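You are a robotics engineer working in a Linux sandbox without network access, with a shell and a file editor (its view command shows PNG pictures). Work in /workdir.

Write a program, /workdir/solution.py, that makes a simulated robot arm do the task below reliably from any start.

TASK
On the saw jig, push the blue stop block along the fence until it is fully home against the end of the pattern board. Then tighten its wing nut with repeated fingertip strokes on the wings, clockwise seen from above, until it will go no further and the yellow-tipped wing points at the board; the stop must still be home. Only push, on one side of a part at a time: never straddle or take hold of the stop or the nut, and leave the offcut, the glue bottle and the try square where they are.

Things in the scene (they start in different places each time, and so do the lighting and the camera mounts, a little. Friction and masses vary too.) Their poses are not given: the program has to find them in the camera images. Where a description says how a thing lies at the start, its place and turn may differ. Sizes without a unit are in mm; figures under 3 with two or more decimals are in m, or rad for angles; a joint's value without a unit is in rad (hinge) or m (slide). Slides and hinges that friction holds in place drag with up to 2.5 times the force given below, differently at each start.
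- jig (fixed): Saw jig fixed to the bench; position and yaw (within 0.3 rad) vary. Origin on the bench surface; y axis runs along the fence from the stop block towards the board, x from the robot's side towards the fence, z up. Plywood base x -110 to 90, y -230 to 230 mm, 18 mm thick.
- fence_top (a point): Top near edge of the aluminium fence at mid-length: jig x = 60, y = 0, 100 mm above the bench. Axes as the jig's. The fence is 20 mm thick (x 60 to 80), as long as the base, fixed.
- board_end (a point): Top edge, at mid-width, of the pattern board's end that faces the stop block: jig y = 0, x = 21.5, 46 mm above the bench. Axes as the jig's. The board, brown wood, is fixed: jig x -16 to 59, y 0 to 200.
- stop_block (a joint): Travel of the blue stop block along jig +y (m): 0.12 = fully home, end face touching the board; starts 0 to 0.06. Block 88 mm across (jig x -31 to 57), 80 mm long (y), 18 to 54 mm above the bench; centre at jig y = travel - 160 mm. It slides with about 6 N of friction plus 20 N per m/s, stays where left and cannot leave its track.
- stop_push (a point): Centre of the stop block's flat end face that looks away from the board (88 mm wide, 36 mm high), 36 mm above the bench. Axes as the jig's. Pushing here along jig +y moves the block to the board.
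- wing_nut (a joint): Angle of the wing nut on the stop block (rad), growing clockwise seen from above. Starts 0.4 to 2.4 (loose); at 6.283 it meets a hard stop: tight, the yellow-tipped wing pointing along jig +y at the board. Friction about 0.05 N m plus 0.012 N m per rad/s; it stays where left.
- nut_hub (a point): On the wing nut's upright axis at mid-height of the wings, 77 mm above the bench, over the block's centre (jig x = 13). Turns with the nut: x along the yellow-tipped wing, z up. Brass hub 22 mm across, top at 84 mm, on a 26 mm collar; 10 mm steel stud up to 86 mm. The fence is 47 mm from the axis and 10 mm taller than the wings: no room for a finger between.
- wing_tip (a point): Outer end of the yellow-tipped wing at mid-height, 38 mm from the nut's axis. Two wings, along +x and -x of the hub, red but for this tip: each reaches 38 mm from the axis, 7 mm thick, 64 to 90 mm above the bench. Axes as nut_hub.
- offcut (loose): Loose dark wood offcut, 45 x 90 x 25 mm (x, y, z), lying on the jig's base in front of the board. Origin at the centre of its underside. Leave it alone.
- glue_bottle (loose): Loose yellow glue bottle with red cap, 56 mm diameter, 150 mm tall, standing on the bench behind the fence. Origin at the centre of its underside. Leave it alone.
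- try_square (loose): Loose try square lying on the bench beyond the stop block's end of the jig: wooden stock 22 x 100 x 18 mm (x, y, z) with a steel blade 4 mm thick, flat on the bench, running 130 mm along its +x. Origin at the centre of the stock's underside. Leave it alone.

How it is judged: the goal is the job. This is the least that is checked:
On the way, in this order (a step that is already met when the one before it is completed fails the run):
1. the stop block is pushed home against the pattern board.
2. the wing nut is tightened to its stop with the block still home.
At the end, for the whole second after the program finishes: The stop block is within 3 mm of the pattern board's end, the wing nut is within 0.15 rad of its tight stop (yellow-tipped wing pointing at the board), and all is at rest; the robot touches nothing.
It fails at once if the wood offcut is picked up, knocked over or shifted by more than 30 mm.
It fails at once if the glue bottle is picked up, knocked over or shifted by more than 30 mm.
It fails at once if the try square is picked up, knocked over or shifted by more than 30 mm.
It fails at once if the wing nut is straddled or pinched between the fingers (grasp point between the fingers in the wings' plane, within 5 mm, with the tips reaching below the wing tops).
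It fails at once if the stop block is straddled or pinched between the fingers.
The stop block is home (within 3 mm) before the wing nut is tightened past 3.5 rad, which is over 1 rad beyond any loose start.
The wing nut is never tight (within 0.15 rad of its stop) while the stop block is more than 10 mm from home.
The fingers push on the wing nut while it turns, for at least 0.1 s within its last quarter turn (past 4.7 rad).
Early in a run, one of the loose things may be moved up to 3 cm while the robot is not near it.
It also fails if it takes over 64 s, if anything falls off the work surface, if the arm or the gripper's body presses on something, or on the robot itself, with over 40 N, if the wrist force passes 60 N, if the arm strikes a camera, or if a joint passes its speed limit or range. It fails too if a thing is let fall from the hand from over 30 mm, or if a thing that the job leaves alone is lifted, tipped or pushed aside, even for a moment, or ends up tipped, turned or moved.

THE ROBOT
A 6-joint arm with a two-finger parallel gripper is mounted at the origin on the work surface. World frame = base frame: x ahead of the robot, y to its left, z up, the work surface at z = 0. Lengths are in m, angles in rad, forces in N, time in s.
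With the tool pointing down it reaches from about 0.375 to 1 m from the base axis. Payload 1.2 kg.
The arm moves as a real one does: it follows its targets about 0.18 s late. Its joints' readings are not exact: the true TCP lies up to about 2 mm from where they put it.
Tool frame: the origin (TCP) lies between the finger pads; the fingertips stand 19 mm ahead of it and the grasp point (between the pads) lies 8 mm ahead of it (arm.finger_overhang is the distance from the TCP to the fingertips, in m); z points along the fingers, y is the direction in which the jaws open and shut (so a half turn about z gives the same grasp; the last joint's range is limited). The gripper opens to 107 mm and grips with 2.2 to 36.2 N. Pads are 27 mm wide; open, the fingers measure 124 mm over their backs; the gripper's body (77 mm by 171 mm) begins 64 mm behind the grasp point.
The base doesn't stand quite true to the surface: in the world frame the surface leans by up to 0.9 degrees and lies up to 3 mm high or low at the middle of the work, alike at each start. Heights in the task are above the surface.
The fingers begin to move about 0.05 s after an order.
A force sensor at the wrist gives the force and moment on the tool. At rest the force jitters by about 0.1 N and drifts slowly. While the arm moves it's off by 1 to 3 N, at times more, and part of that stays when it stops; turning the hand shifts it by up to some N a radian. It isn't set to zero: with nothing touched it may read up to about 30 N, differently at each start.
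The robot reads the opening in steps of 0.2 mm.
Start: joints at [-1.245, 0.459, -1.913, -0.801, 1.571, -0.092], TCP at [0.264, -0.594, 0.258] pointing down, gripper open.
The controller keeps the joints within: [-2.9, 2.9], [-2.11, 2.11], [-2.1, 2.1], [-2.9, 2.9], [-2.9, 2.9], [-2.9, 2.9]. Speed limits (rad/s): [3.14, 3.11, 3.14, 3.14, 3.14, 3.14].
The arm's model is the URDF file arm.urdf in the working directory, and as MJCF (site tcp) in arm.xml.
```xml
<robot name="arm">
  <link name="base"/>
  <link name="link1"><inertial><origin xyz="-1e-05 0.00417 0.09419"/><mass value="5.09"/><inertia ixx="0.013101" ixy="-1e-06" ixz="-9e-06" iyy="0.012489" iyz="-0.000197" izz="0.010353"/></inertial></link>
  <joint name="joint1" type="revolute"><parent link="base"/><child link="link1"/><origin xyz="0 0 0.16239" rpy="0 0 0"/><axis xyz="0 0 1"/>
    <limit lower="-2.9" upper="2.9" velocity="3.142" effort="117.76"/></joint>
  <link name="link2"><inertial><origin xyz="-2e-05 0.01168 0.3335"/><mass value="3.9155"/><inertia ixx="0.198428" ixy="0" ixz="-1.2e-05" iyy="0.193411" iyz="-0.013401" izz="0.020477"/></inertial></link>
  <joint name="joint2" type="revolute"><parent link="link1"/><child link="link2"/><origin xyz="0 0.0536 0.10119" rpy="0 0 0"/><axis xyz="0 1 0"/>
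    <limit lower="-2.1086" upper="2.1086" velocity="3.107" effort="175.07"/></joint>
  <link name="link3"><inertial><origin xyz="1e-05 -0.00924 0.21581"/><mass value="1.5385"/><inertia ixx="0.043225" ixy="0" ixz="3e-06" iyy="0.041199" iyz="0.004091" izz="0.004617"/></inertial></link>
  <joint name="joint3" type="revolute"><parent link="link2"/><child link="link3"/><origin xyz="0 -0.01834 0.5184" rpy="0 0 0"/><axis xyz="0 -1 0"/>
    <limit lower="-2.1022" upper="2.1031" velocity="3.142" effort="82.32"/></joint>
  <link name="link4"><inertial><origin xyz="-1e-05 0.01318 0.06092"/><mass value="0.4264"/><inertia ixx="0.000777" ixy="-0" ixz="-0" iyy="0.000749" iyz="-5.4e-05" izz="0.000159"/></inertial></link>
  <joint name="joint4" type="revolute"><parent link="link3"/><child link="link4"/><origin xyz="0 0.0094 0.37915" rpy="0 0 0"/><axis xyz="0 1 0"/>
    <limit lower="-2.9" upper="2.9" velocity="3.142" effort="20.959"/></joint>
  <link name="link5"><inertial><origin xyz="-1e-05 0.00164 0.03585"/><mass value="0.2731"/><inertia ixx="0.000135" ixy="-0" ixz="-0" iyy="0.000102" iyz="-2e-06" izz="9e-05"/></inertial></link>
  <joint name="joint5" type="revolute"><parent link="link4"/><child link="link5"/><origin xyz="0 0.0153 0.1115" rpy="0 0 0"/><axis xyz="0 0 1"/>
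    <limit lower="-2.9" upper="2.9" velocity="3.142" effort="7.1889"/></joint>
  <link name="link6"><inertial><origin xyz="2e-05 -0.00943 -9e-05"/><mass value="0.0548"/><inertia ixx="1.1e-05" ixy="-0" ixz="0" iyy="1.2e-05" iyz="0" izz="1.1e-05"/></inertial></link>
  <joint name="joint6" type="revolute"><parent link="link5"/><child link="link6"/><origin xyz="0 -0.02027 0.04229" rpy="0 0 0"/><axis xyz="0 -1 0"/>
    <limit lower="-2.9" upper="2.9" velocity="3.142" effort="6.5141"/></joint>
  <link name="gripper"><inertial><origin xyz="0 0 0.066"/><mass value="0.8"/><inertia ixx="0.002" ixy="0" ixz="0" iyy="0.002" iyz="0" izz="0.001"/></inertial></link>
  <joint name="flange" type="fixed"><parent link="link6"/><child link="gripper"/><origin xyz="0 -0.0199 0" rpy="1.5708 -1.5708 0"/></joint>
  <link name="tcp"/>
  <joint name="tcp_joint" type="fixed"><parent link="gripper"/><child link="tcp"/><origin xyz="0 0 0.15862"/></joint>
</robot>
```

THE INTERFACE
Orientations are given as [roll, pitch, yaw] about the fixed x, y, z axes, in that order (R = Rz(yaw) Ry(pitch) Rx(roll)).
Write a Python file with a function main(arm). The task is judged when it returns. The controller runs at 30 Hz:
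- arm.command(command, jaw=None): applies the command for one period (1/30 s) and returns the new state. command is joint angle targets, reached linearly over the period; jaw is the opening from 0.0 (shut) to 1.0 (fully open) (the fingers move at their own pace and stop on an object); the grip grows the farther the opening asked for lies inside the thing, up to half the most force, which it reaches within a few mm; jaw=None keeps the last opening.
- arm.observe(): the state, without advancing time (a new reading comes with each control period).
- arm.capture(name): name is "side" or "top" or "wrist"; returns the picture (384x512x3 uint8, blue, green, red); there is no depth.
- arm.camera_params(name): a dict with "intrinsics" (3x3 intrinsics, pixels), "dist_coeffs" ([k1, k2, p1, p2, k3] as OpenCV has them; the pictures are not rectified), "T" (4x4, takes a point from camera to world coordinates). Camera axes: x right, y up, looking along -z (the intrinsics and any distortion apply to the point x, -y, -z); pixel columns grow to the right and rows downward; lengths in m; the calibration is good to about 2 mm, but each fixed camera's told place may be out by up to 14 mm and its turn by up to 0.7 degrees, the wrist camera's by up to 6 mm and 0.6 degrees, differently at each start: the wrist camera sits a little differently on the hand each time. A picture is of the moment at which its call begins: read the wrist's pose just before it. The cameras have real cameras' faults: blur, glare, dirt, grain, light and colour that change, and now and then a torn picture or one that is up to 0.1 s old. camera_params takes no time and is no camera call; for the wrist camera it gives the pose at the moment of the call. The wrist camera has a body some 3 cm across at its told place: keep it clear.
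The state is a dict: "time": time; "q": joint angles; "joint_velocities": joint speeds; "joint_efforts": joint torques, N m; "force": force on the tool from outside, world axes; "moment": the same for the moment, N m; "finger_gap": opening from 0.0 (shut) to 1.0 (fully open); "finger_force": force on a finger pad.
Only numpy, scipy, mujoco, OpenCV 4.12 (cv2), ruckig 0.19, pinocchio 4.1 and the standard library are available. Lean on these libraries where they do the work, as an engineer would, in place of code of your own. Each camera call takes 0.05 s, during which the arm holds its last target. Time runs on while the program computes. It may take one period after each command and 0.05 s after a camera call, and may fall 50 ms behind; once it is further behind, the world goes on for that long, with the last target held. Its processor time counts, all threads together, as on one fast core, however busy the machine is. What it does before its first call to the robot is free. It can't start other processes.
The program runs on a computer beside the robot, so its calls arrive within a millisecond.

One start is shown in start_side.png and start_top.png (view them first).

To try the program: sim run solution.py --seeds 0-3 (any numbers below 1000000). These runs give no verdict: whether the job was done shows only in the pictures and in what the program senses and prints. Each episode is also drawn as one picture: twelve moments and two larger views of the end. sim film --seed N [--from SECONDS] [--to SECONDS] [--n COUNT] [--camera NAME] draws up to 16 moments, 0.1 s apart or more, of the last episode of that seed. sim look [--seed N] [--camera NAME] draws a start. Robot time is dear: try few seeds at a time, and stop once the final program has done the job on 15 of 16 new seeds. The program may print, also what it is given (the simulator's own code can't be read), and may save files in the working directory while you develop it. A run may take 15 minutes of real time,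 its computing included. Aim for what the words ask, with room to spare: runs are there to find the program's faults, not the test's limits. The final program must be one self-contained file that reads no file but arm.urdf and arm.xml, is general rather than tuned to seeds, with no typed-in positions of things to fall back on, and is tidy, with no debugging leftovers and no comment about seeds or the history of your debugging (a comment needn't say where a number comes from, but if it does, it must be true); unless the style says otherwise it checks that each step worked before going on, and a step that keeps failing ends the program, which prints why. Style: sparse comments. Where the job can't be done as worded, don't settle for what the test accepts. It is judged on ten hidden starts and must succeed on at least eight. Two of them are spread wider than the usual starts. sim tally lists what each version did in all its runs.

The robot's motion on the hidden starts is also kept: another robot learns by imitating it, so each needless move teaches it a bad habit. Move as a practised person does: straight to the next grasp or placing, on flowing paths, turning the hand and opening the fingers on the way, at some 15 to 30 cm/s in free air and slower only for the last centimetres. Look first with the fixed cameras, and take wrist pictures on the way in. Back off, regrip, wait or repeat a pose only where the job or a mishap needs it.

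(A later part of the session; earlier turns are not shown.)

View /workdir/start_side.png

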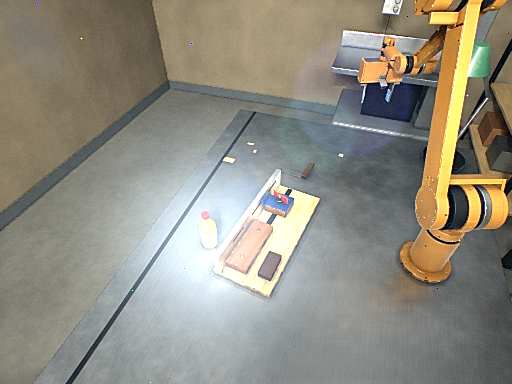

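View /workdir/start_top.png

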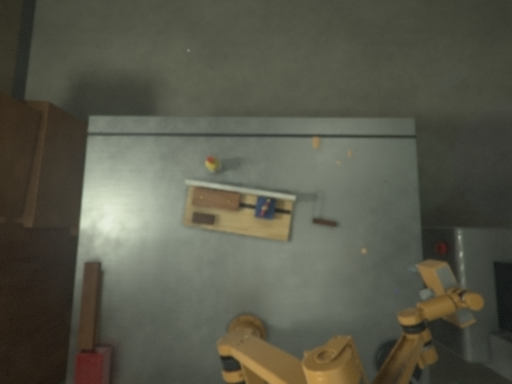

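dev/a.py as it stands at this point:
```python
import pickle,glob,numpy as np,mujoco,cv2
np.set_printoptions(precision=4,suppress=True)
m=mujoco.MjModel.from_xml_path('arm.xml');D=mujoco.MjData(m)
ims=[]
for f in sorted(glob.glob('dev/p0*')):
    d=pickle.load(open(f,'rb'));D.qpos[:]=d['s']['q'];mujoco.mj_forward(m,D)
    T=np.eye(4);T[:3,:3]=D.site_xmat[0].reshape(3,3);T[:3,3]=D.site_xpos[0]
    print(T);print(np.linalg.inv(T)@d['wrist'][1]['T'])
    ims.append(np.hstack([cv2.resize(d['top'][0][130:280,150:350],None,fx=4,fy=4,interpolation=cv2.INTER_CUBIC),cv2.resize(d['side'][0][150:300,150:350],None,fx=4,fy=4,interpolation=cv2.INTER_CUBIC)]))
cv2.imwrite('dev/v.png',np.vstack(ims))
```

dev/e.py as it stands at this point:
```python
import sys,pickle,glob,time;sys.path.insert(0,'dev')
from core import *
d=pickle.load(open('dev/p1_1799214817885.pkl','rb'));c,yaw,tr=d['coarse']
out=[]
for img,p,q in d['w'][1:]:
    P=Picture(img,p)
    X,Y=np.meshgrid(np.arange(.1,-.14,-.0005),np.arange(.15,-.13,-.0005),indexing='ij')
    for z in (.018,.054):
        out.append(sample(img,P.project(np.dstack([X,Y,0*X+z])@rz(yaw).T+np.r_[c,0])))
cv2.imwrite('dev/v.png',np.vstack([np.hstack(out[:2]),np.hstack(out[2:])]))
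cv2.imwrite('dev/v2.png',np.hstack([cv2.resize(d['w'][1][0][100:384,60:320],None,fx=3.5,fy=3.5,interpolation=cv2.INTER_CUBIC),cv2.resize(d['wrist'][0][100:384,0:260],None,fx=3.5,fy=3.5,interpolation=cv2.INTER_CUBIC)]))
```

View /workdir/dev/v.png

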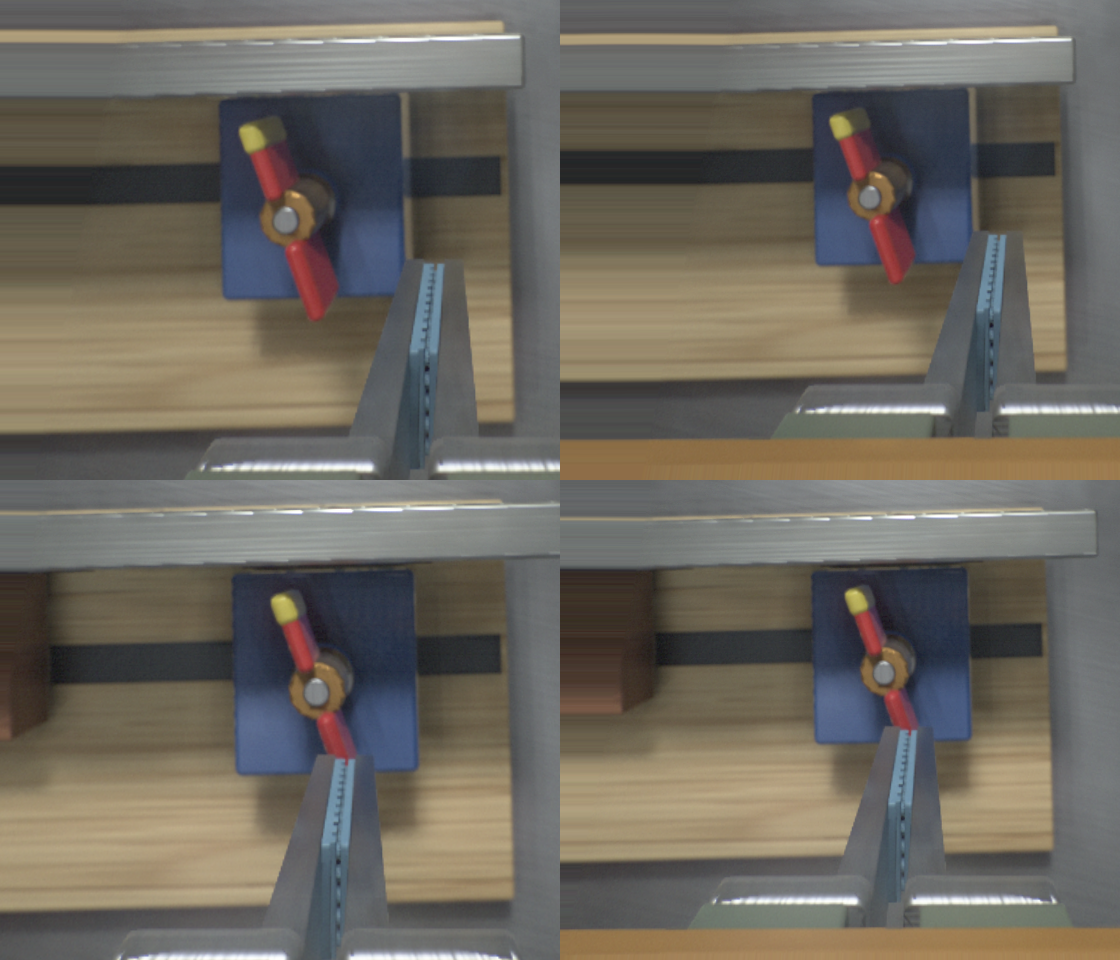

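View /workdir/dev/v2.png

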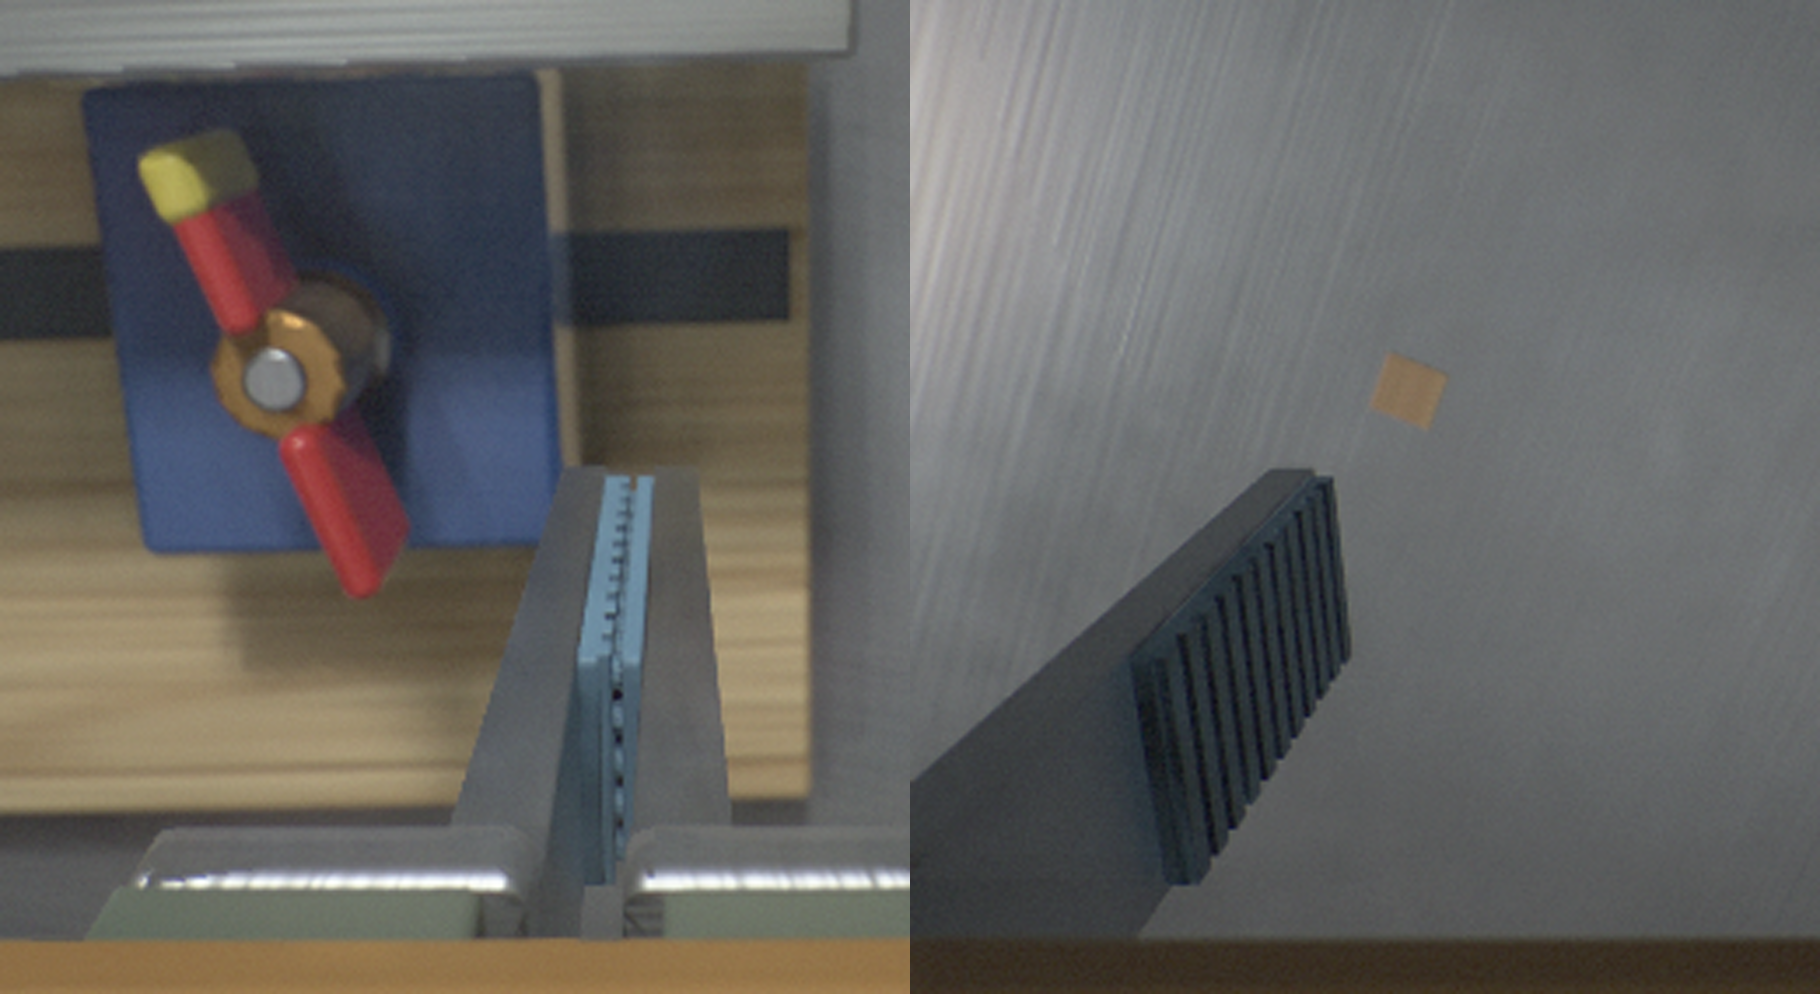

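```bash
cd /workdir; cat > solution.py <<'E'
"""Push the saw jig's stop block home, then tighten its wing nut with shut fingertips."""
from dataclasses import dataclass, replace

import cv2
import mujoco
import numpy as np
from scipy.optimize import least_squares

DT = 1 / 30
TIME_LIMIT = 54.0
JOINT_LIMITS = np.array([2.9, 2.11, 2.1, 2.9, 2.9, 2.9]) - 0.02
MAX_JOINT_STEP = 2.6 * DT
FOLD_TIME = 2.8

# Jig geometry
HOME = 0.12
TIGHT = 2 * np.pi
HUB_X, HUB_Y0 = 0.013, -0.16
BLOCK_HALF_X, BLOCK_HALF_Y = 0.044, 0.040
BASE_TOP, BLOCK_TOP = 0.018, 0.054
WING_HALF = 0.0035
FINGER_HALF = np.array([0.0135, 0.0085])

# Fingertip heights, and the fingertips' circle round the nut
LOOK_Z, CLEAR_Z, STROKE_Z, PUSH_Z = 0.15, 0.112, 0.072, 0.037
STROKE_RADIUS = 0.035
# Once the nut is here, the yellow wing is far enough from the fence for a finger behind it.
HANDOVER = 3.65

ACCELERATION = 0.7
FREE_SPEED, NEAR_SPEED, WORK_SPEED, TOUCH_SPEED, CREEP_SPEED = 0.28, 0.16, 0.08, 0.045, 0.015
BUMP_FORCE, BLOCK_STALL, NUT_STALL = 12.0, 23.0, 11.0


class Failure(Exception):
    pass


def rot_z(angle):
    c, s = np.cos(angle), np.sin(angle)
    return np.array([[c, -s, 0], [s, c, 0], [0, 0, 1.0]])


@dataclass
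class Jig:
    origin: np.ndarray
    yaw: float
    travel: float
    nut: float = np.nan

    def world(self, points):
        return np.asarray(points) @ rot_z(self.yaw).T + self.origin

    def from_hub(self, points):
        """World position of points given from the bench under the nut's axis, in jig axes."""
        return self.world(np.asarray(points) + [HUB_X, HUB_Y0 + self.travel, 0])

    def to_hub(self, point):
        return (point - self.from_hub(np.zeros(3))) @ rot_z(self.yaw)


def wing_direction(nut):
    return np.stack([np.sin(nut), np.cos(nut)], -1)


# ---------------------------------------------------------------- vision

class Picture:
    def __init__(self, params, image):
        self.K, self.dist, self.T = (np.array(params[k]) for k in ("intrinsics", "dist_coeffs", "T"))
        self.eye = self.T[:3, 3]
        b, g, r = cv2.split(cv2.GaussianBlur(image, (0, 0), 0.8).astype(np.float32))
        total = b + g + r + 40
        self.blue = (b - np.maximum(g, r)) / total
        self.warm = (r - b) / total
        self.red = (r - g - np.abs(g - b) / 2) / total
        self.dark = -0.25 * cv2.log(total)

    def project(self, points):
        c = (points - self.eye) @ self.T[:3, :3]
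        x, y = -c[..., 0] / c[..., 2], c[..., 1] / c[..., 2]
        k1, k2, p1, p2, k3 = self.dist
        rr = np.minimum(x * x + y * y, 1.2)
        gain = 1 + rr * (k1 + rr * (k2 + rr * k3))
        u = x * gain + 2 * p1 * x * y + p2 * (rr + 2 * x * x)
        v = y * gain + 2 * p2 * x * y + p1 * (rr + 2 * y * y)
        return np.stack([u, v], -1) * self.K.diagonal()[:2] + self.K[:2, 2]

    def sample(self, channel, points):
        """Channel values at a 2-D array of world points; NaN where unseen."""
        uv = self.project(points).astype(np.float32)
        return cv2.remap(channel, uv, None, cv2.INTER_LINEAR, borderValue=np.nan)

    def hide_hand(self, tcp, rotation):
        mask = np.zeros(self.blue.shape, np.uint8)
        for half_x, half_y, depths in ((0.015, 0.013, (-0.056, 0.021)), (0.016, 0.15, (-0.056, -0.1))):
            corners = np.array([[x, y, z] for x in (-half_x, half_x) for y in (-half_y, half_y) for z in depths])
            outline = cv2.convexHull(self.project(tcp + corners @ rotation.T).astype(np.int32))
            cv2.fillConvexPoly(mask, outline, 1)
        for channel in (self.blue, self.warm, self.red, self.dark):
            channel[mask > 0] = np.nan


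def plane(xs, ys, z):
    x, y = np.meshgrid(xs, ys, indexing="ij")
    return np.dstack([x, y, np.full_like(x, z)])


def survey(pictures):
    """Rough jig pose from the fixed cameras: the blue block, then the plywood base round it."""
    cell = 0.005
    grid = plane(np.arange(0.2, 1.0, cell), np.arange(-0.55, 0.55, cell), BLOCK_TOP)
    blobs = []
    for picture in pictures:
        blue = np.nan_to_num(picture.sample(picture.blue, grid))
        blobs.append(np.maximum(cv2.blur(blue, (15, 15)) - cv2.blur(blue, (49, 49)), 0))
    agreed = cv2.blur(np.prod([cv2.dilate(b, np.ones((11, 11))) for b in blobs], 0), (11, 11))
    if agreed.max() < 1e-4:
        return None
    near = np.linalg.norm(grid - grid.reshape(-1, 3)[agreed.argmax()], axis=2) < 0.06

    probes = plane(np.arange(-0.145, 0.05, 0.01), np.arange(-0.275, 0.28, 0.01), BASE_TOP).reshape(-1, 3)
    wood = ((probes[:, 0] > -0.11) & (abs(probes[:, 1]) < 0.23)).astype(float)
    wood = (wood - wood.mean()) / wood.std() / len(wood)
    yaws, travels = np.arange(-0.7, 0.71, 0.025), np.arange(0, 0.091, 0.03)
    offsets = np.array([(probes - [HUB_X, HUB_Y0 + t, 0]) @ rot_z(a).T for a in yaws for t in travels], np.float32)
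    centres, score = [], 0
    for picture, blob in zip(pictures, blobs):
        weight = np.maximum(blob * near - 0.6 * blob[near].max(), 1e-12)
        centre = np.average(grid.reshape(-1, 3), 0, weight.ravel()) * [1, 1, 0]
        centres.append(centre)
        warm = np.nan_to_num(picture.sample(picture.warm, grid * [1, 1, BASE_TOP / BLOCK_TOP]))
        warm = np.clip(warm - np.median(warm), 0, 0.1)
        cells = ((offsets[..., 1::-1] + (centre - grid[0, 0])[1::-1]) / cell).astype(np.float32)
        seen = cv2.remap(warm, cells, None, cv2.INTER_LINEAR)
        score = score + seen @ wood / (seen.std(1) + 1e-6) / len(pictures)
    if score.max() < 0.3:
        return None
    i, j = divmod(score.argmax(), len(travels))
    origin = np.mean(centres, 0) - rot_z(yaws[i]) @ [HUB_X, HUB_Y0 + travels[j], 0]
    return Jig(origin, yaws[i], travels[j])


def centre_on_block(picture, jig):
    """Shift the jig so that its block lies on the blue patch."""
    cell = 0.002
    steps = np.arange(-0.1, 0.101, cell)
    grid = plane(steps, steps, BLOCK_TOP)
    blue = picture.sample(picture.blue, jig.from_hub(grid))
    seen = np.isfinite(blue)
    blue = np.where(seen, blue, 0)
    vote = np.clip(blue / max(np.percentile(blue, 95), 0.02), 0, 0.7) - 0.25 * seen
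    score = cv2.blur(vote, (round(2 * BLOCK_HALF_Y / cell) | 1, round(2 * BLOCK_HALF_X / cell) | 1))
    shift = grid.reshape(-1, 3)[score.argmax()] * [1, 1, 0]
    return replace(jig, origin=jig.world(shift))


def edge_model(picture, jig):
    """Edges as (name, channel that falls across it, points, outward normal, rides on the block)."""
    eye = jig.to_hub(picture.eye)
    hub_y = HUB_Y0 + jig.travel
    near_z = BASE_TOP if eye[0] < -BLOCK_HALF_X else BLOCK_TOP
    across, along = np.linspace(-0.036, 0.036, 16), np.linspace(-0.033, 0.033, 16)
    track = np.arange(-0.218, -0.008, 0.007)
    track = track[abs(track - hub_y) > 0.062]

    def line(x, y, z):
        return np.stack(np.broadcast_arrays(x, y, z), -1)

    return [
        ("block side", picture.blue, line(HUB_X - BLOCK_HALF_X, along, near_z), (-1, 0, 0), 1),
        ("block back", picture.blue, line(HUB_X + across, -0.039, BLOCK_TOP), (0, -1, 0), 1),
        ("block front", picture.blue, line(HUB_X + across, 0.039, BLOCK_TOP), (0, 1, 0), 1),
        ("track near", picture.dark, line(HUB_X - 0.01, track, BASE_TOP), (-1, 0, 0), 0),
        ("track far", picture.dark, line(HUB_X + 0.01, track, BASE_TOP), (1, 0, 0), 0),
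        ("base side", picture.warm, line(-0.11, np.linspace(-0.22, 0.1, 20), BASE_TOP), (-1, 0, 0), 0),
        ("base end", picture.warm, line(np.linspace(-0.1, -0.01, 14), -0.23, BASE_TOP), (0, -1, 0), 0),
    ]


def fit_edges(picture, guess):
    """Fit the jig's pose and the block's travel to the edges in a wrist picture."""
    jig = centre_on_block(picture, guess)
    prior = np.r_[guess.origin, guess.yaw, guess.travel]
    spread = np.array([0.03, 0.03, 0.01, 0.1, 0.03])
    for reach in (0.01, 0.004, 0.0025):
        rows = []
        for name, channel, points, normal, rides in edge_model(picture, jig):
            wide = 0.035 if name == "base end" and reach == 0.01 else reach
            steps = np.arange(-wide - 0.001, wide + 0.0011, 0.0005)
            placed = points + [0, rides * (HUB_Y0 + jig.travel), 0]
            probes = jig.world(placed[:, None] + steps[:, None] * normal)
            profile = picture.sample(channel, probes)
            fall = np.nan_to_num(profile[:, :-4] - profile[:, 4:])
            best = fall.argmax(1)
            for i in np.flatnonzero((fall.max(1) > 0.025) & (best > 0) & (best < fall.shape[1] - 1)):
                rows.append([*(probes[i, best[i] + 2] - picture.eye), *points[i], *normal, rides])
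        if len(rows) < 25:
            return None
        rows = np.array(rows)
        rays, points, normals, rides = rows[:, :3], rows[:, 3:6], rows[:, 6:9], rows[:, 9]

        def misfit(x):
            hits = picture.eye + rays * ((x[2] + points[:, 2] - picture.eye[2]) / rays[:, 2])[:, None]
            error = (hits - x[:3]) @ rot_z(x[3]) - points
            error[:, 1] -= rides * (HUB_Y0 + x[4])
            return np.r_[(error * normals).sum(1) / (reach / 4), (x - prior) / spread]

        fit = least_squares(misfit, np.r_[jig.origin, jig.yaw, jig.travel], loss="soft_l1",
                            x_scale=spread, max_nfev=8)
        jig = replace(jig, origin=fit.x[:3], yaw=fit.x[3], travel=fit.x[4])
    good = abs(fit.fun[:-5]) < 2.5
    if good.mean() < 0.6 or (good & (rides > 0)).sum() < 16:
        return None
    return jig


def read_nut(picture, jig, low, high):
    """The nut's angle between low and high: both wings red, but for the yellow tip."""
    angles = np.arange(low, high, 0.015)
    radii = np.r_[np.arange(-0.035, -0.014, 0.002), np.arange(0.015, 0.028, 0.002), 0.033, 0.035]
    radius, height = (g.ravel() for g in np.meshgrid(radii, np.linspace(0.068, 0.088, 5)))
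    flat = wing_direction(angles)[:, None] * radius[:, None]
    red = picture.sample(picture.red, jig.from_hub(np.dstack([flat, np.broadcast_to(height, flat.shape[:2])])))
    vote = np.nan_to_num(np.clip(red, 0, 0.5) - 0.05)
    score = vote @ np.where(radius > 0.03, -1.0, 1.0) / len(radius)
    score = cv2.blur(score, (1, 5)).ravel()
    return angles[score.argmax()] if score.max() > 0.02 else None


# ---------------------------------------------------------------- motion

def rounded_path(start, legs):
    """Dense points and speed limits along legs of (end point, speed, rounding of the corner there)."""
    corners = np.array([start] + [leg[0] for leg in legs])
    lengths = np.linalg.norm(np.diff(corners, axis=0), axis=1) + 1e-9
    points, limits = [start], [legs[0][1]]
    for i, (corner, speed, rounding) in enumerate(legs):
        last = i == len(legs) - 1
        rounding = 0 if last else min(rounding, np.linalg.norm(corner - points[-1]), 0.7 * lengths[i + 1])
        entry = corner + (corners[i] - corner) * rounding / lengths[i]
        piece = list(np.linspace(points[-1], entry, int(np.linalg.norm(entry - points[-1]) / 0.001) + 2)[1:])
        if rounding:
            leave = corner + (corners[i + 2] - corner) * rounding / lengths[i + 1]
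            t = np.linspace(0, 1, int(rounding / 0.0005) + 3)[1:, None]
            piece += list((1 - t) ** 2 * entry + 2 * t * (1 - t) * corner + t ** 2 * leave)
        points += piece
        limits += [speed] * len(piece)
    points, limits = np.array(points), np.array(limits)
    distinct = np.r_[True, np.linalg.norm(np.diff(points, axis=0), axis=1) > 1e-6]
    return points[distinct], limits[distinct]


def timed_path(points, limits, first_speed, last_speed):
    """One point per control period, within the speed limits and the acceleration limit."""
    steps = np.diff(points, axis=0)
    ds = np.linalg.norm(steps, axis=1)
    curvature = np.linalg.norm(np.diff(steps / ds[:, None], axis=0), axis=1) * 2 / (ds[1:] + ds[:-1])
    v2 = np.minimum(limits ** 2, np.r_[first_speed ** 2, ACCELERATION / (curvature + 1e-6), last_speed ** 2])
    work = 2 * ACCELERATION * np.r_[0, np.cumsum(ds)]
    v2 = np.minimum.accumulate(v2 - work) + work
    v2 = np.minimum.accumulate((v2 + work)[::-1])[::-1] - work
    v = np.sqrt(np.maximum(v2, 1e-8))
    times = np.r_[0, np.cumsum(2 * ds / (v[1:] + v[:-1]))]
    ticks = np.linspace(0, times[-1], int(np.ceil(times[-1] / DT)) + 1)[1:]
    return np.stack([np.interp(ticks, times, axis) for axis in points.T], 1)


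class Hand:
    """Moves the shut fingertips, pointing down, with the pads' width across the fence.

    As it starts, the wrist cannot point the tool down as near the base as the jig stands,
    so it folds over to its other configuration during the first move.
    """

    def __init__(self, arm):
        self.arm = arm
        self.model = mujoco.MjModel.from_xml_path("arm.xml")
        self.data = mujoco.MjData(self.model)
        self.state = arm.observe()
        self.q = np.array(self.state["q"])
        self.first_wrist = np.array([self.q[1] - self.q[2] + self.q[3], self.q[4], self.q[5]])
        self.overhang = np.array([0, 0, arm.finger_overhang])
        self.target = self.tip()
        self.velocity = np.zeros(3)
        self.fold = 0.0
        self.yaw = self.wanted_yaw = 0.0
        self.tare()

    def pose(self, q):
        self.data.qpos[:] = q
        mujoco.mj_kinematics(self.model, self.data)
        return self.data.site_xpos[0].copy(), self.data.site_xmat[0].reshape(3, 3).copy()

    def tip(self):
        return self.pose(self.state["q"])[0] - self.overhang

    def tare(self):
        self.zero = np.array(self.state["force"])

    def force(self):
        return self.state["force"] - self.zero

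    def solve(self, tip):
        q, jacobian = self.q.copy(), np.zeros((3, 6))
        share = self.fold ** 2 * (3 - 2 * self.fold)
        for _ in range(4):
            folded = np.array([1.5 * np.pi, -0.5 * np.pi, q[0] - self.yaw])
            pitch, q[4], q[5] = self.first_wrist + share * (folded - self.first_wrist)
            q[3] = pitch - q[1] + q[2]
            coupling = np.eye(6, 3)
            coupling[3] = np.array([0, -1, 1]) * (abs(q[3]) < JOINT_LIMITS[3])
            q = np.clip(q, -JOINT_LIMITS, JOINT_LIMITS)
            error = tip + self.overhang - self.pose(q)[0]
            mujoco.mj_comPos(self.model, self.data)
            mujoco.mj_jacSite(self.model, self.data, jacobian, None, 0)
            q += coupling @ np.linalg.solve(jacobian @ coupling, error)
        if np.linalg.norm(error) > 0.003 or np.abs(q - self.q).max() > MAX_JOINT_STEP:
            raise Failure("the jig is out of the arm's reach")
        return np.clip(q, -JOINT_LIMITS, JOINT_LIMITS)

    def step(self, tip):
        if self.state["time"] > TIME_LIMIT + 6:
            raise Failure("out of time")
        self.fold = min(1.0, self.fold + DT / FOLD_TIME)
        self.yaw += 0.2 * (self.wanted_yaw - self.yaw)
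        self.q = self.solve(tip)
        self.velocity, self.target = (tip - self.target) / DT, tip
        self.state = self.arm.command(self.q, 0.0)

    def move(self, legs, stop=None, last_speed=0.0):
        """Follow the legs in one flow; True if stop() cut the move short."""
        path = timed_path(*rounded_path(self.target, legs), np.linalg.norm(self.velocity), last_speed)
        for tip in path:
            self.step(tip)
            if stop and stop():
                self.velocity = np.zeros(3)
                return True
        return False

    def settle(self, seconds):
        for _ in range(round(seconds / DT)):
            self.step(self.target)

    def picture(self):
        pose = self.pose(self.arm.observe()["q"])
        picture = Picture(self.arm.camera_params("wrist"), self.arm.capture("wrist"))
        picture.hide_hand(*pose)
        return picture


# ---------------------------------------------------------------- the job

def finger_bearing(nut, gap=0.0):
    """Clockwise bearing on the stroke circle of a finger that trails a wing's bearing by gap."""
    behind = FINGER_HALF @ np.abs(wing_direction(nut + np.pi / 2)) + WING_HALF + gap
    return nut - np.arcsin(behind / STROKE_RADIUS)


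def on_circle(bearing, z):
    return np.r_[STROKE_RADIUS * wing_direction(bearing), z]


class Job:
    def __init__(self, arm):
        self.arm = arm
        self.hand = Hand(arm)
        self.jig = None
        # Where the fingers meet things, less where the wrist camera places them.
        self.touch_offset = np.zeros(3)

    def at(self, point):
        return self.jig.from_hub(point) + self.touch_offset

    def local(self, point):
        return self.jig.to_hub(point - self.touch_offset)

    def resistance(self, direction):
        return -self.hand.force() @ rot_z(self.jig.yaw)[:, :2] @ direction

    def bumped(self):
        return self.hand.force()[2] > BUMP_FORCE

    def find_jig(self):
        for _ in range(4):
            self.jig = survey([Picture(self.arm.camera_params(n), self.arm.capture(n)) for n in ("top", "side")])
            if self.jig:
                self.hand.yaw = self.hand.wanted_yaw = self.jig.yaw
                return
        raise Failure("the fixed cameras do not show the jig")

    def approach(self):
        look = self.at([0, -0.066, LOOK_Z])
        above = look + [0, 0, 0.1]
        speed = min(FREE_SPEED, np.linalg.norm(above - self.hand.target) / (FOLD_TIME - 0.5))
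        self.hand.move([(above, speed, 0.07), (look, NEAR_SPEED, 0)], last_speed=0.1)

    def look(self, low, high):
        """Update the jig from a wrist picture, with the nut's angle sought between low and high."""
        for _ in range(4):
            picture = self.hand.picture()
            jig = fit_edges(picture, self.jig)
            nut = jig and read_nut(picture, jig, low, high)
            if nut is not None:
                # The bench's height is known better than the camera's.
                self.jig = replace(jig, origin=jig.origin * [1, 1, 0], nut=nut)
                self.hand.wanted_yaw = jig.yaw
                return
            self.hand.settle(0.2)
        raise Failure("the wrist camera cannot make out the stop block and its nut")

    def lift(self, back, height=CLEAR_Z):
        """Ease off what the fingers touch and rise clear of the wings."""
        away = self.local(self.hand.target) + [*back, 0.004]
        self.hand.move([(self.at(away), NEAR_SPEED, 0.006), (self.at([*away[:2], height]), NEAR_SPEED, 0)])

    def push_block(self):
        """Push until the block stalls; True if it stalled where the board is."""
        hand, touch = self.hand, -BLOCK_HALF_Y - FINGER_HALF[1]
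        end = touch + HOME - self.jig.travel
        lead = hand.target + hand.velocity * 0.2
        legs = [(lead, NEAR_SPEED, 0.02),
                (self.at([0, touch - 0.016, CLEAR_Z]), NEAR_SPEED, 0.02),
                (self.at([0, touch - 0.016, PUSH_Z]), NEAR_SPEED, 0.012)]
        if end - touch > 0.02:
            legs += [(self.at([0, touch + 0.006, PUSH_Z]), TOUCH_SPEED, 0),
                     (self.at([0, end - 0.008, PUSH_Z]), WORK_SPEED, 0)]
        legs.append((self.at([0, end + 0.018, PUSH_Z]), CREEP_SPEED, 0))
        hand.tare()
        stalled = hand.move(legs, lambda: self.resistance([0, 1]) > BLOCK_STALL or self.bumped())
        miss = self.local(hand.tip())[1] - end
        home = stalled and abs(miss) < 0.015
        if home:
            self.touch_offset += rot_z(self.jig.yaw) @ [0, miss, 0]
            self.jig.travel = HOME
        self.lift([0, -0.009])
        return home

    def stroke(self):
        """One stroke on the wing on the robot's side; True if it drove the nut onto its stop."""
        hand, nut = self.hand, self.jig.nut
        final = nut > HANDOVER - 0.3
        wing, goal = (nut, TIGHT) if final else (nut + np.pi, HANDOVER + np.pi)
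        start, touch, end = finger_bearing(wing, 0.009), finger_bearing(wing), finger_bearing(goal)
        legs = [(self.at(on_circle(start, CLEAR_Z - 0.004)), NEAR_SPEED, 0.012),
                (self.at(on_circle(start, STROKE_Z)), WORK_SPEED * 1.5, 0.006)]
        last = end + 0.4 if final else end
        for bearing in np.linspace(start, last, int((last - start) / 0.15) + 2)[1:]:
            speed = TOUCH_SPEED if bearing < touch + 0.1 else WORK_SPEED
            if final and bearing > end - 0.15:
                speed = CREEP_SPEED
            legs.append((self.at(on_circle(bearing, STROKE_Z)), speed, 0.002))

        def heading():
            x, y, _ = self.local(hand.tip())
            return np.array([y, -x]) / np.hypot(x, y)

        hand.tare()
        stalled = hand.move(legs, lambda: self.resistance(heading()) > NUT_STALL or self.bumped())
        tight = final and stalled and not self.bumped()
        self.lift(-0.006 * heading() if stalled else [0, 0])
        return tight

    def run(self):
        self.find_jig()
        self.approach()
        self.look(-0.2, 3.0)
        for _ in range(3):
            home = self.push_block()
            self.look(self.jig.nut - 0.8, self.jig.nut + 0.8)
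            if home and self.jig.travel > HOME - 0.005:
                break
        else:
            raise Failure("the stop block will not go home")
        for _ in range(6):
            tight = self.stroke()
            self.look(self.jig.nut - 0.6, min(self.jig.nut + 3.8, TIGHT + 0.3))
            if tight and self.jig.nut > TIGHT - 0.12:
                break
        else:
            raise Failure("the wing nut will not tighten")
        self.hand.settle(0.2)


def main(arm):
    try:
        Job(arm).run()
        print("Done: the stop block is home and the wing nut is tight.")
    except Failure as reason:
        print("Stopped:", reason)
E
cat > dev/tail.py <<'E'

import pickle,time as _t
_main=main
class Rec:
    def __init__(s,arm): s.a=arm; s.finger_overhang=arm.finger_overhang; s.log=[]; s.pics=[]; s.ev=[]
    def observe(s): return s.a.observe()
    def camera_params(s,n): s.p=s.a.camera_params(n); s.o=s.a.observe(); return s.p
    def capture(s,n):
        im=s.a.capture(n); s.pics.append(dict(n=n,im=im,p=s.p,q=s.o['q'],t=s.o['time'],guess=s.job.jig and dict(vars(s.job.jig)))); return im
    def command(s,q,j=None):
        st=s.a.command(q,j); s.log.append((st,q.copy(),s.job.hand.target.copy(),s.job.hand.zero)); return st
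def main(arm):
    np.set_printoptions(precision=4,suppress=True)
    R=Rec(arm); oi=Job.__init__
    def init(self,a): oi(self,a); R.job=self
    Job.__init__=init
    def wrap(name):
        f=getattr(Job,name)
        def g(self,*a,**k):
            t0=arm.observe()['time']; r=f(self,*a,**k); j=self.jig
            R.ev.append((name,t0,arm.observe()['time'],dict(vars(j)),self.touch_offset.copy()))
            if name not in('lift','approach'): print('%-10s %.2f-%.2f'%(name,t0,arm.observe()['time']),r,j.origin[:2],'yaw %.3f trav %.4f nut %.3f'%(j.yaw,j.travel,j.nut),'off',self.touch_offset[:2] if name=='push_block' else '')
            return r
        setattr(Job,name,g)
    for n in('find_jig','approach','look','push_block','stroke','lift'): wrap(n)
    try: _main(R)
    finally:
        tag='%d_%d'%(_t.time(),R.pics[0]['im'].sum()%1000); print(tag)
        pickle.dump(dict(log=R.log,pics=R.pics,ev=R.ev),open('/workdir/dev/r_%s.pkl'%tag,'wb'))
E
cat > dev/kin.py <<'E'
import sys;sys.path.insert(0,'.')
from solution import *
np.set_printoptions(precision=3,suppress=True,linewidth=150)
class Fake:
    finger_overhang=.019
    def __init__(s): s.q=np.array([-1.245, 0.459, -1.913, -0.801, 1.571, -0.092]);s.t=0;s.Q=[s.q]
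    def observe(s): return dict(q=s.q,time=s.t,force=np.zeros(3))
    def command(s,q,j): s.q=q.copy();s.t+=DT;s.Q.append(s.q);return s.observe()
for x in (.34,.4,.5,.62,.7,.74):
  for y,yaw in ((-.2,-.4),(-.2,.4),(0,0),(.2,.4),(.2,-.4)):
    a=Fake();J=Job(a);J.jig=Jig(np.array([x,y,0]),yaw,.03,1.);J.hand.yaw=J.hand.wanted_yaw=yaw
    try:
        J.approach();t=a.t;f=J.hand.fold;tilt=np.arccos(-J.hand.pose(a.q)[1][2,2]);J.push_block();J.jig.travel=HOME;J.stroke();J.jig.nut=3.65;J.stroke()
        Q=np.array(a.Q);low=min((P+R@[u,v,w])[2] for P,R in map(J.hand.pose,Q[:80]) for u in(-.04,.09) for v in(-.086,.086) for w in (-.06,-.15))
        print(x,y,yaw,'%.2f %.2f %.2f tilt %.2f low %.3f'%(t,f,a.t,tilt,low),abs(np.diff(Q,axis=0)).max(0)*30,abs(Q).max(0))
    except Failure as e: print(x,y,yaw,e,a.t,a.q)
E
python3 dev/kin.py
cat > dev/f.py <<'E'
import sys,pickle,time;sys.path.insert(0,'.')
from solution import *
import glob
for f in sorted(glob.glob('dev/p1*')):
    d=pickle.load(open(f,'rb'));t=time.time();j=survey([Picture(d[n][1],d[n][0]) for n in('top','side')]);print(j,time.time()-t)
d=pickle.load(open('dev/p1_1799214817885.pkl','rb'));j=survey([Picture(d[n][1],d[n][0]) for n in('top','side')])
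class F:
    finger_overhang=.019
    def observe(s): return dict(q=np.zeros(6),force=np.zeros(3))
H=Hand(F())
for im,p,q in d['w']:
    t=time.time();P=Picture(p,im);P.hide_hand(*H.pose(q));k=fit_edges(P,j);print(k,read_nut(P,k,-.2,3),time.time()-t)
E
python3 dev/f.py
```

```text
0.34 -0.2 -0.4 3.07 1.00 14.27 tilt 0.00 low 0.148 [0.466 0.39  0.524 1.994 1.683 0.467] [1.245 0.927 1.915 2.42  1.571 0.677]
0.34 -0.2 0.4 2.97 1.00 14.17 tilt 0.00 low 0.140 [0.548 0.468 0.738 2.065 1.683 0.591] [1.245 1.042 1.913 2.588 1.571 1.225]
0.34 0 0 2.90 1.00 14.10 tilt 0.00 low 0.145 [0.648 0.477 0.571 2.05  1.683 0.397] [1.245 0.862 2.08  2.282 1.571 0.656]
0.34 0.2 0.4 the jig is out of the arm's reach 1.2666666666666673 [-0.442  0.452 -2.065  0.401  0.224 -0.414]
0.34 0.2 -0.4 the jig is out of the arm's reach 1.1 [-0.66   0.405 -2.069  0.17   0.497 -0.149]
0.4 -0.2 -0.4 3.03 1.00 14.23 tilt 0.00 low 0.149 [0.499 0.414 0.593 2.01  1.683 0.383] [1.245 0.97  1.913 2.482 1.571 0.572]
0.4 -0.2 0.4 2.93 1.00 14.13 tilt 0.00 low 0.141 [0.574 0.527 0.882 2.097 1.683 0.54 ] [1.245 1.113 1.913 2.689 1.571 1.153]
0.4 0 0 2.90 1.00 14.10 tilt 0.00 low 0.146 [0.674 0.482 0.619 2.059 1.683 0.345] [1.245 0.911 2.006 2.367 1.571 0.575]
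0.4 0.2 0.4 the jig is out of the arm's reach 1.4333333333333345 [-0.323  0.457 -2.078  0.663 -0.056 -0.419]
0.4 0.2 -0.4 the jig is out of the arm's reach 1.166666666666667 [-0.57   0.423 -2.074  0.255  0.389 -0.121]
0.5 -0.2 -0.4 2.97 1.00 14.17 tilt 0.00 low 0.151 [0.545 0.478 0.765 2.07  1.683 0.266] [1.245 1.064 1.913 2.615 1.571 0.428]
0.5 -0.2 0.4 2.90 1.00 14.10 tilt 0.01 low 0.141 [0.613 0.718 1.269 2.18  1.683 0.477] [1.245 1.288 1.913 2.88  1.571 1.054]
0.5 0 0 2.90 1.00 14.10 tilt 0.00 low 0.146 [0.713 0.515 0.823 2.093 1.683 0.282] [1.245 1.018 1.913 2.534 1.571 0.474]
0.5 0.2 0.4 3.20 1.00 14.40 tilt 0.00 low 0.142 [0.88  0.547 0.97  2.144 1.683 0.375] [1.245 1.075 1.97  2.701 1.571 0.519]
0.5 0.2 -0.4 the jig is out of the arm's reach 1.3000000000000007 [-0.423  0.455 -2.069  0.449  0.168 -0.061]
0.62 -0.2 -0.4 2.90 1.00 14.10 tilt 0.00 low 0.152 [0.595 0.645 1.13  2.153 1.683 0.229] [1.245 1.24  1.913 2.855 1.571 0.295]
0.62 -0.2 0.4 the jig is out of the arm's reach 2.1333333333333355 [-0.528  1.033 -0.627  2.603 -1.121 -0.808]
0.62 0 0 2.93 1.00 14.13 tilt 0.00 low 0.147 [0.754 0.677 1.222 2.172 1.683 0.245] [1.245 1.208 1.913 2.82  1.571 0.391]
0.62 0.2 0.4 3.43 1.00 14.63 tilt 0.04 low 0.142 [0.854 0.662 1.209 2.178 1.683 0.371] [1.245 1.325 1.913 2.88  1.571 0.57 ]
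0.62 0.2 -0.4 3.10 1.00 14.30 tilt 0.00 low 0.162 [0.89  0.534 0.929 2.141 1.683 0.37 ] [1.245 1.157 2.008 2.696 1.571 0.612]
0.7 -0.2 -0.4 2.90 1.00 14.10 tilt 0.14 low 0.153 [0.624 1.    1.822 2.248 1.683 0.208] [1.245 1.419 1.913 2.88  1.571 0.226]
0.7 -0.2 0.4 the jig is out of the arm's reach 1.8666666666666691 [-0.485  0.928 -0.919  2.051 -0.756 -0.679]
0.7 0 0 2.97 1.00 14.17 tilt 0.13 low 0.148 [0.78  1.019 1.923 2.261 1.683 0.239] [1.245 1.412 1.913 2.88  1.571 0.349]
0.7 0.2 0.4 3.60 1.00 14.80 tilt 0.28 low 0.141 [0.84  0.825 1.594 2.21  1.683 0.368] [1.245 1.489 1.913 2.88  1.571 0.599]
0.7 0.2 -0.4 3.23 1.00 14.43 tilt 0.00 low 0.161 [0.873 0.597 1.077 2.159 1.683 0.341] [1.245 1.347 1.913 2.88  1.571 0.588]
0.74 -0.2 -0.4 the jig is out of the arm's reach 2.233333333333335 [-0.563  1.085 -0.519  2.775 -1.237 -0.155]
0.74 -0.2 0.4 the jig is out of the arm's reach 1.8000000000000023 [-0.467  0.945 -0.909  1.942 -0.655 -0.641]
0.74 0 0 the jig is out of the arm's reach 2.233333333333335 [-0.332  1.02  -0.654  2.704 -1.237 -0.306]
0.74 0.2 0.4 3.70 1.00 14.90 tilt 0.42 low 0.141 [0.832 0.921 1.82  2.227 1.683 0.368] [1.245 1.584 1.913 2.88  1.571 0.614]
0.74 0.2 -0.4 3.33 1.00 14.53 tilt 0.00 low 0.160 [0.86  0.632 1.15  2.169 1.683 0.323] [1.245 1.411 1.913 2.88  1.571 0.578]
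Jig(origin=array([ 0.42617276, -0.05177215,  0.        ]), yaw=np.float64(-0.22499999999999953), travel=np.float64(0.06), nut=nan) 0.045690298080444336
Jig(origin=array([0.44165786, 0.1023057 , 0.        ]), yaw=np.float64(0.05000000000000071), travel=np.float64(0.03), nut=nan) 0.05424046516418457
Jig(origin=array([0.57429514, 0.07684273, 0.        ]), yaw=np.float64(0.2500000000000009), travel=np.float64(0.03), nut=nan) 0.06330657005310059
Jig(origin=array([0.4874114 , 0.06318113, 0.        ]), yaw=np.float64(-0.12499999999999944), travel=np.float64(0.03), nut=nan) 0.0371708869934082
Jig(origin=array([0.58056222, 0.07357613, 0.00162409]), yaw=np.float64(0.29027544908348685), travel=np.float64(0.01813948648568034), nut=nan) 1.3000000000000014 0.019317150115966797
Jig(origin=array([ 5.80922826e-01,  7.32071073e-02, -5.59905524e-04]), yaw=np.float64(0.28828433846254103), travel=np.float64(0.01860383646353722), nut=nan) 1.2700000000000014 0.01787734031677246
Jig(origin=array([5.81633453e-01, 7.39616551e-02, 1.61026992e-04]), yaw=np.float64(0.28717832571949925), travel=np.float64(0.018357976020638506), nut=nan) 1.2100000000000013 0.01673579216003418
```

```bash
cd /workdir; python3 - <<'E'
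s=open('solution.py').read()
def rep(a,b):
    global s
    assert s.count(a)==1,a
    s=s.replace(a,b)
rep('''FOLD_TIME = 2.8
''','''FOLD_TIME = 2.8
UNFOLDED_MIN_REACH, FOLDING_MIN_REACH = 0.635, 0.5
''')
rep('''    As it starts, the wrist cannot point the tool down as near the base as the jig stands,
    so it folds over to its other configuration during the first move.
''','''    In its starting configuration the wrist cannot point the tool down near the base (joint 3
    runs out), so for a near jig it folds over to its other configuration during the first move.
''')
rep('''        self.fold = 0.0
''','''        self.folded = False
        self.progress = 0.0
''')
rep('''self.fold ** 2 * (3 - 2 * self.fold)
''','''self.progress ** 2 * (3 - 2 * self.progress)
        turn = np.pi * self.folded
''')
rep('''folded = np.array([1.5 * np.pi, -0.5 * np.pi, q[0] - self.yaw])''','''wrist = np.array([np.pi / 2 + turn, np.pi / 2 - turn, q[0] - self.yaw])''')
rep("(folded - self.first","(wrist - self.first")
rep("self.fold = min(1.0, self.fold +","self.progress = min(1.0, self.progress +")
rep('''        speed = min(FREE_SPEED, np.linalg.norm(above - self.hand.target) / (FOLD_TIME - 0.5))
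        self.hand.move([(above, speed, 0.07), (look, NEAR_SPEED, 0)], last_speed=0.1)
''','''        innermost = self.at([-STROKE_RADIUS, HOME - self.jig.travel, 0])
        self.hand.folded = min(np.hypot(*look[:2]), np.hypot(*innermost[:2])) < UNFOLDED_MIN_REACH
        middle = (self.hand.target + above) / 2
        middle[:2] *= max(1, (FOLDING_MIN_REACH if self.hand.folded else UNFOLDED_MIN_REACH) / np.hypot(*middle[:2]))
        speed = min(FREE_SPEED, np.linalg.norm(above - self.hand.target) / (FOLD_TIME - 0.5))
        self.hand.move([(middle, speed, 0.2), (above, speed, 0.07), (look, NEAR_SPEED, 0)], last_speed=0.1)
''')
rep('''    radius, height = (g.ravel() for g in np.meshgrid(radii, np.linspace(0.068, 0.088, 5)))
    flat = wing_direction(angles)[:, None] * radius[:, None]
''','''    radius, side, height = (g.ravel() for g in np.meshgrid(radii, [-0.003, 0.003], [0.067, 0.077, 0.087]))
    flat = (wing_direction(angles)[:, None] * radius[:, None]
            + wing_direction(angles + np.pi / 2)[:, None] * side[:, None])
''')
rep("np.clip(red, 0, 0.5) - 0.05","np.clip(red, 0, 0.25) - 0.05")
open('solution.py','w').write(s)
E
sed -i 's/J.hand.fold;/J.hand.folded;/' dev/kin.py; python3 dev/kin.py | cut -c1-120; python3 dev/f.py | tail -3
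cat solution.py dev/tail.py > dev/run.py; sim run dev/run.py --seeds 0-1
```

```text
0.34 -0.2 -0.4 3.07 1.00 14.27 tilt 0.00 low 0.148 [0.465 0.38  0.557 2.023 1.683 0.449] [1.245 0.927 1.915 2.447 1.571 
0.34 -0.2 0.4 3.00 1.00 14.20 tilt 0.00 low 0.140 [0.548 0.457 0.777 2.065 1.683 0.59 ] [1.245 1.042 1.913 2.604 1.571 1
0.34 0 0 the jig is out of the arm's reach 1.6000000000000016 [-0.535  0.422 -2.08   0.966 -0.334 -0.361]
0.34 0.2 0.4 the jig is out of the arm's reach 1.4333333333333345 [-0.32   0.458 -2.073  0.667 -0.056 -0.417]
0.34 0.2 -0.4 the jig is out of the arm's reach 1.2333333333333338 [-0.502  0.442 -2.068  0.353  0.279 -0.096]
0.4 -0.2 -0.4 3.03 1.00 14.23 tilt 0.00 low 0.149 [0.499 0.406 0.629 2.035 1.683 0.359] [1.245 0.97  1.913 2.502 1.571 0
0.4 -0.2 0.4 2.97 1.00 14.17 tilt 0.00 low 0.141 [0.574 0.521 0.917 2.098 1.683 0.54 ] [1.245 1.113 1.913 2.7   1.571 1.
0.4 0 0 2.90 1.00 14.10 tilt 0.00 low 0.146 [0.678 0.491 0.62  2.06  1.683 0.345] [1.245 0.911 2.008 2.366 1.571 0.575]
0.4 0.2 0.4 3.07 1.00 14.27 tilt 0.00 low 0.143 [0.883 0.468 0.751 2.105 1.683 0.378] [1.245 0.945 2.06  2.485 1.571 0.4
0.4 0.2 -0.4 the jig is out of the arm's reach 1.3000000000000007 [-0.438  0.456 -2.064  0.454  0.168 -0.068]
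0.5 -0.2 -0.4 3.00 1.00 14.20 tilt 0.00 low 0.151 [0.545 0.467 0.805 2.07  1.683 0.266] [1.245 1.064 1.913 2.631 1.571 0
0.5 -0.2 0.4 2.93 1.00 14.13 tilt 0.01 low 0.141 [0.613 0.721 1.296 2.18  1.683 0.477] [1.245 1.288 1.913 2.88  1.571 1.
0.5 0 0 2.90 1.00 14.10 tilt 0.00 low 0.146 [0.713 0.515 0.823 2.093 1.683 0.282] [1.245 1.018 1.913 2.534 1.571 0.474]
0.5 0.2 0.4 3.20 1.00 14.40 tilt 0.00 low 0.142 [0.88  0.547 0.97  2.144 1.683 0.375] [1.245 1.075 1.97  2.701 1.571 0.5
0.5 0.2 -0.4 the jig is out of the arm's reach 1.466666666666668 [-0.312  0.453 -2.078  0.723 -0.112  0.004]
0.62 -0.2 -0.4 2.93 1.00 14.13 tilt 0.00 low 0.152 [0.595 0.646 1.163 2.153 1.683 0.229] [1.245 1.24  1.913 2.864 1.571 
0.62 -0.2 0.4 2.90 0.00 14.10 tilt 0.00 low 0.271 [0.331 0.295 0.387 0.386 0.    0.535] [1.245 0.949 2.005 1.188 1.571 0
0.62 0 0 2.93 1.00 14.13 tilt 0.00 low 0.147 [0.754 0.677 1.222 2.172 1.683 0.245] [1.245 1.208 1.913 2.82  1.571 0.391]
0.62 0.2 0.4 3.43 1.00 14.63 tilt 0.04 low 0.142 [0.854 0.662 1.209 2.178 1.683 0.371] [1.245 1.325 1.913 2.88  1.571 0.
0.62 0.2 -0.4 3.10 1.00 14.30 tilt 0.00 low 0.162 [0.89  0.534 0.929 2.141 1.683 0.37 ] [1.245 1.157 2.008 2.696 1.571 0
0.7 -0.2 -0.4 2.90 0.00 14.10 tilt 0.00 low 0.269 [0.286 0.269 0.234 0.379 0.    0.208] [1.245 0.895 1.919 1.09  1.571 0
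0.7 -0.2 0.4 2.97 0.00 14.17 tilt 0.00 low 0.285 [0.376 0.302 0.534 0.355 0.    0.515] [1.245 1.039 1.913 1.038 1.571 0.
0.7 0 0 2.97 0.00 14.17 tilt 0.00 low 0.285 [0.418 0.344 0.338 0.45  0.    0.318] [1.245 0.89  1.979 1.136 1.571 0.448]
0.7 0.2 0.4 3.60 0.00 14.80 tilt 0.00 low 0.317 [0.46  0.323 0.455 0.41  0.    0.48 ] [1.245 0.938 2.02  1.071 1.571 0.7
0.7 0.2 -0.4 3.30 0.00 14.50 tilt 0.00 low 0.317 [0.461 0.402 0.233 0.563 0.    0.498] [1.245 0.856 2.053 1.288 1.571 0.
0.74 -0.2 -0.4 2.90 0.00 14.10 tilt 0.00 low 0.270 [0.308 0.284 0.293 0.377 0.    0.199] [1.245 0.929 1.914 1.015 1.571 
0.74 -0.2 0.4 2.97 0.00 14.17 tilt 0.00 low 0.285 [0.401 0.347 0.66  0.346 0.    0.504] [1.245 1.093 1.913 0.962 1.571 0
0.74 0 0 3.00 0.00 14.20 tilt 0.00 low 0.292 [0.434 0.326 0.431 0.416 0.    0.312] [1.245 0.928 1.97  1.057 1.571 0.436]
0.74 0.2 0.4 3.70 0.00 14.90 tilt 0.00 low 0.317 [0.46  0.308 0.546 0.38  0.    0.48 ] [1.245 0.984 2.024 0.994 1.571 0.
0.74 0.2 -0.4 3.37 0.00 14.57 tilt 0.00 low 0.317 [0.456 0.375 0.244 0.515 0.    0.473] [1.245 0.89  2.01  1.203 1.571 0
Jig(origin=array([0.58056222, 0.07357613, 0.00162409]), yaw=np.float64(0.29027544908348685), travel=np.float64(0.01813948648568034), nut=nan) 1.2700000000000014 0.02411651611328125
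Jig(origin=array([ 5.80922826e-01,  7.32071073e-02, -5.59905524e-04]), yaw=np.float64(0.28828433846254103), travel=np.float64(0.01860383646353722), nut=nan) 1.2700000000000014 0.018620967864990234
Jig(origin=array([5.81633453e-01, 7.39616551e-02, 1.61026992e-04]), yaw=np.float64(0.28717832571949925), travel=np.float64(0.018357976020638506), nut=nan) 1.2400000000000013 0.017031431198120117
seed 0: ran (13.98 s)
  peaks (forces smoothed over 0.04 s; joint_speed as a share of its limit): {'wrist_N': 27.65, 'joint_speed': 0.64}
  printed:
    find_jig   0.00-0.10 None [ 0.4262 -0.0518] yaw -0.225 trav 0.0600 nut nan off 
    look       3.03-3.08 None [ 0.4264 -0.0546] yaw -0.273 trav 0.0488 nut 2.245 off 
    push_block 3.08-6.78 True [ 0.4264 -0.0546] yaw -0.273 trav 0.1200 nut 2.245 off [-0.0004 -0.0014]
    look       6.78-6.83 None [ 0.4281 -0.0561] yaw -0.275 trav 0.1212 nut 2.225 off 
    stroke     6.83-9.07 False [ 0.4281 -0.0561] yaw -0.275 trav 0.1212 nut 2.225 off 
    look       9.07-9.12 None [ 0.4295 -0.0554] yaw -0.277 trav 0.1222 nut 3.530 off 
    stroke     9.12-11.68 True [ 0.4295 -0.0554] yaw -0.277 trav 0.1222 nut 3.530 off 
    Stopped: the wrist camera cannot make out the stop block and its nut
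    1799215130_960
seed 1: ran (14.93 s)
  peaks (forces smoothed over 0.04 s; joint_speed as a share of its limit): {'wrist_N': 28.31, 'joint_speed': 0.68}
  printed:
    find_jig   0.00-0.10 None [0.5743 0.0768] yaw 0.250 trav 0.0300 nut nan off 
    look       3.07-3.12 None [0.5867 0.0675] yaw 0.288 trav 0.0184 nut 1.270 off 
    push_block 3.12-7.72 True [0.5867 0.0675] yaw 0.288 trav 0.1200 nut 1.270 off [-0.0009  0.0029]
    look       7.72-7.77 None [0.5892 0.0675] yaw 0.286 trav 0.1199 nut 1.295 off 
    stroke     7.77-10.10 False [0.5892 0.0675] yaw 0.286 trav 0.1199 nut 1.295 off 
    look       10.10-10.15 None [0.5932 0.0695] yaw 0.260 trav 0.1207 nut 3.620 off 
    stroke     10.15-13.38 True [0.5932 0.0695] yaw 0.260 trav 0.1207 nut 3.620 off 
    look       13.38-13.43 None [0.5903 0.0687] yaw 0.285 trav 0.1208 nut 6.260 off 
    Done: the stop block is home and the wing nut is tight.
    1799215130_252
seed 0 drawn, picture: /workdir/pics/film_8_0.png
seed 1 drawn, picture: /workdir/pics/film_8_1.png
2 run
```

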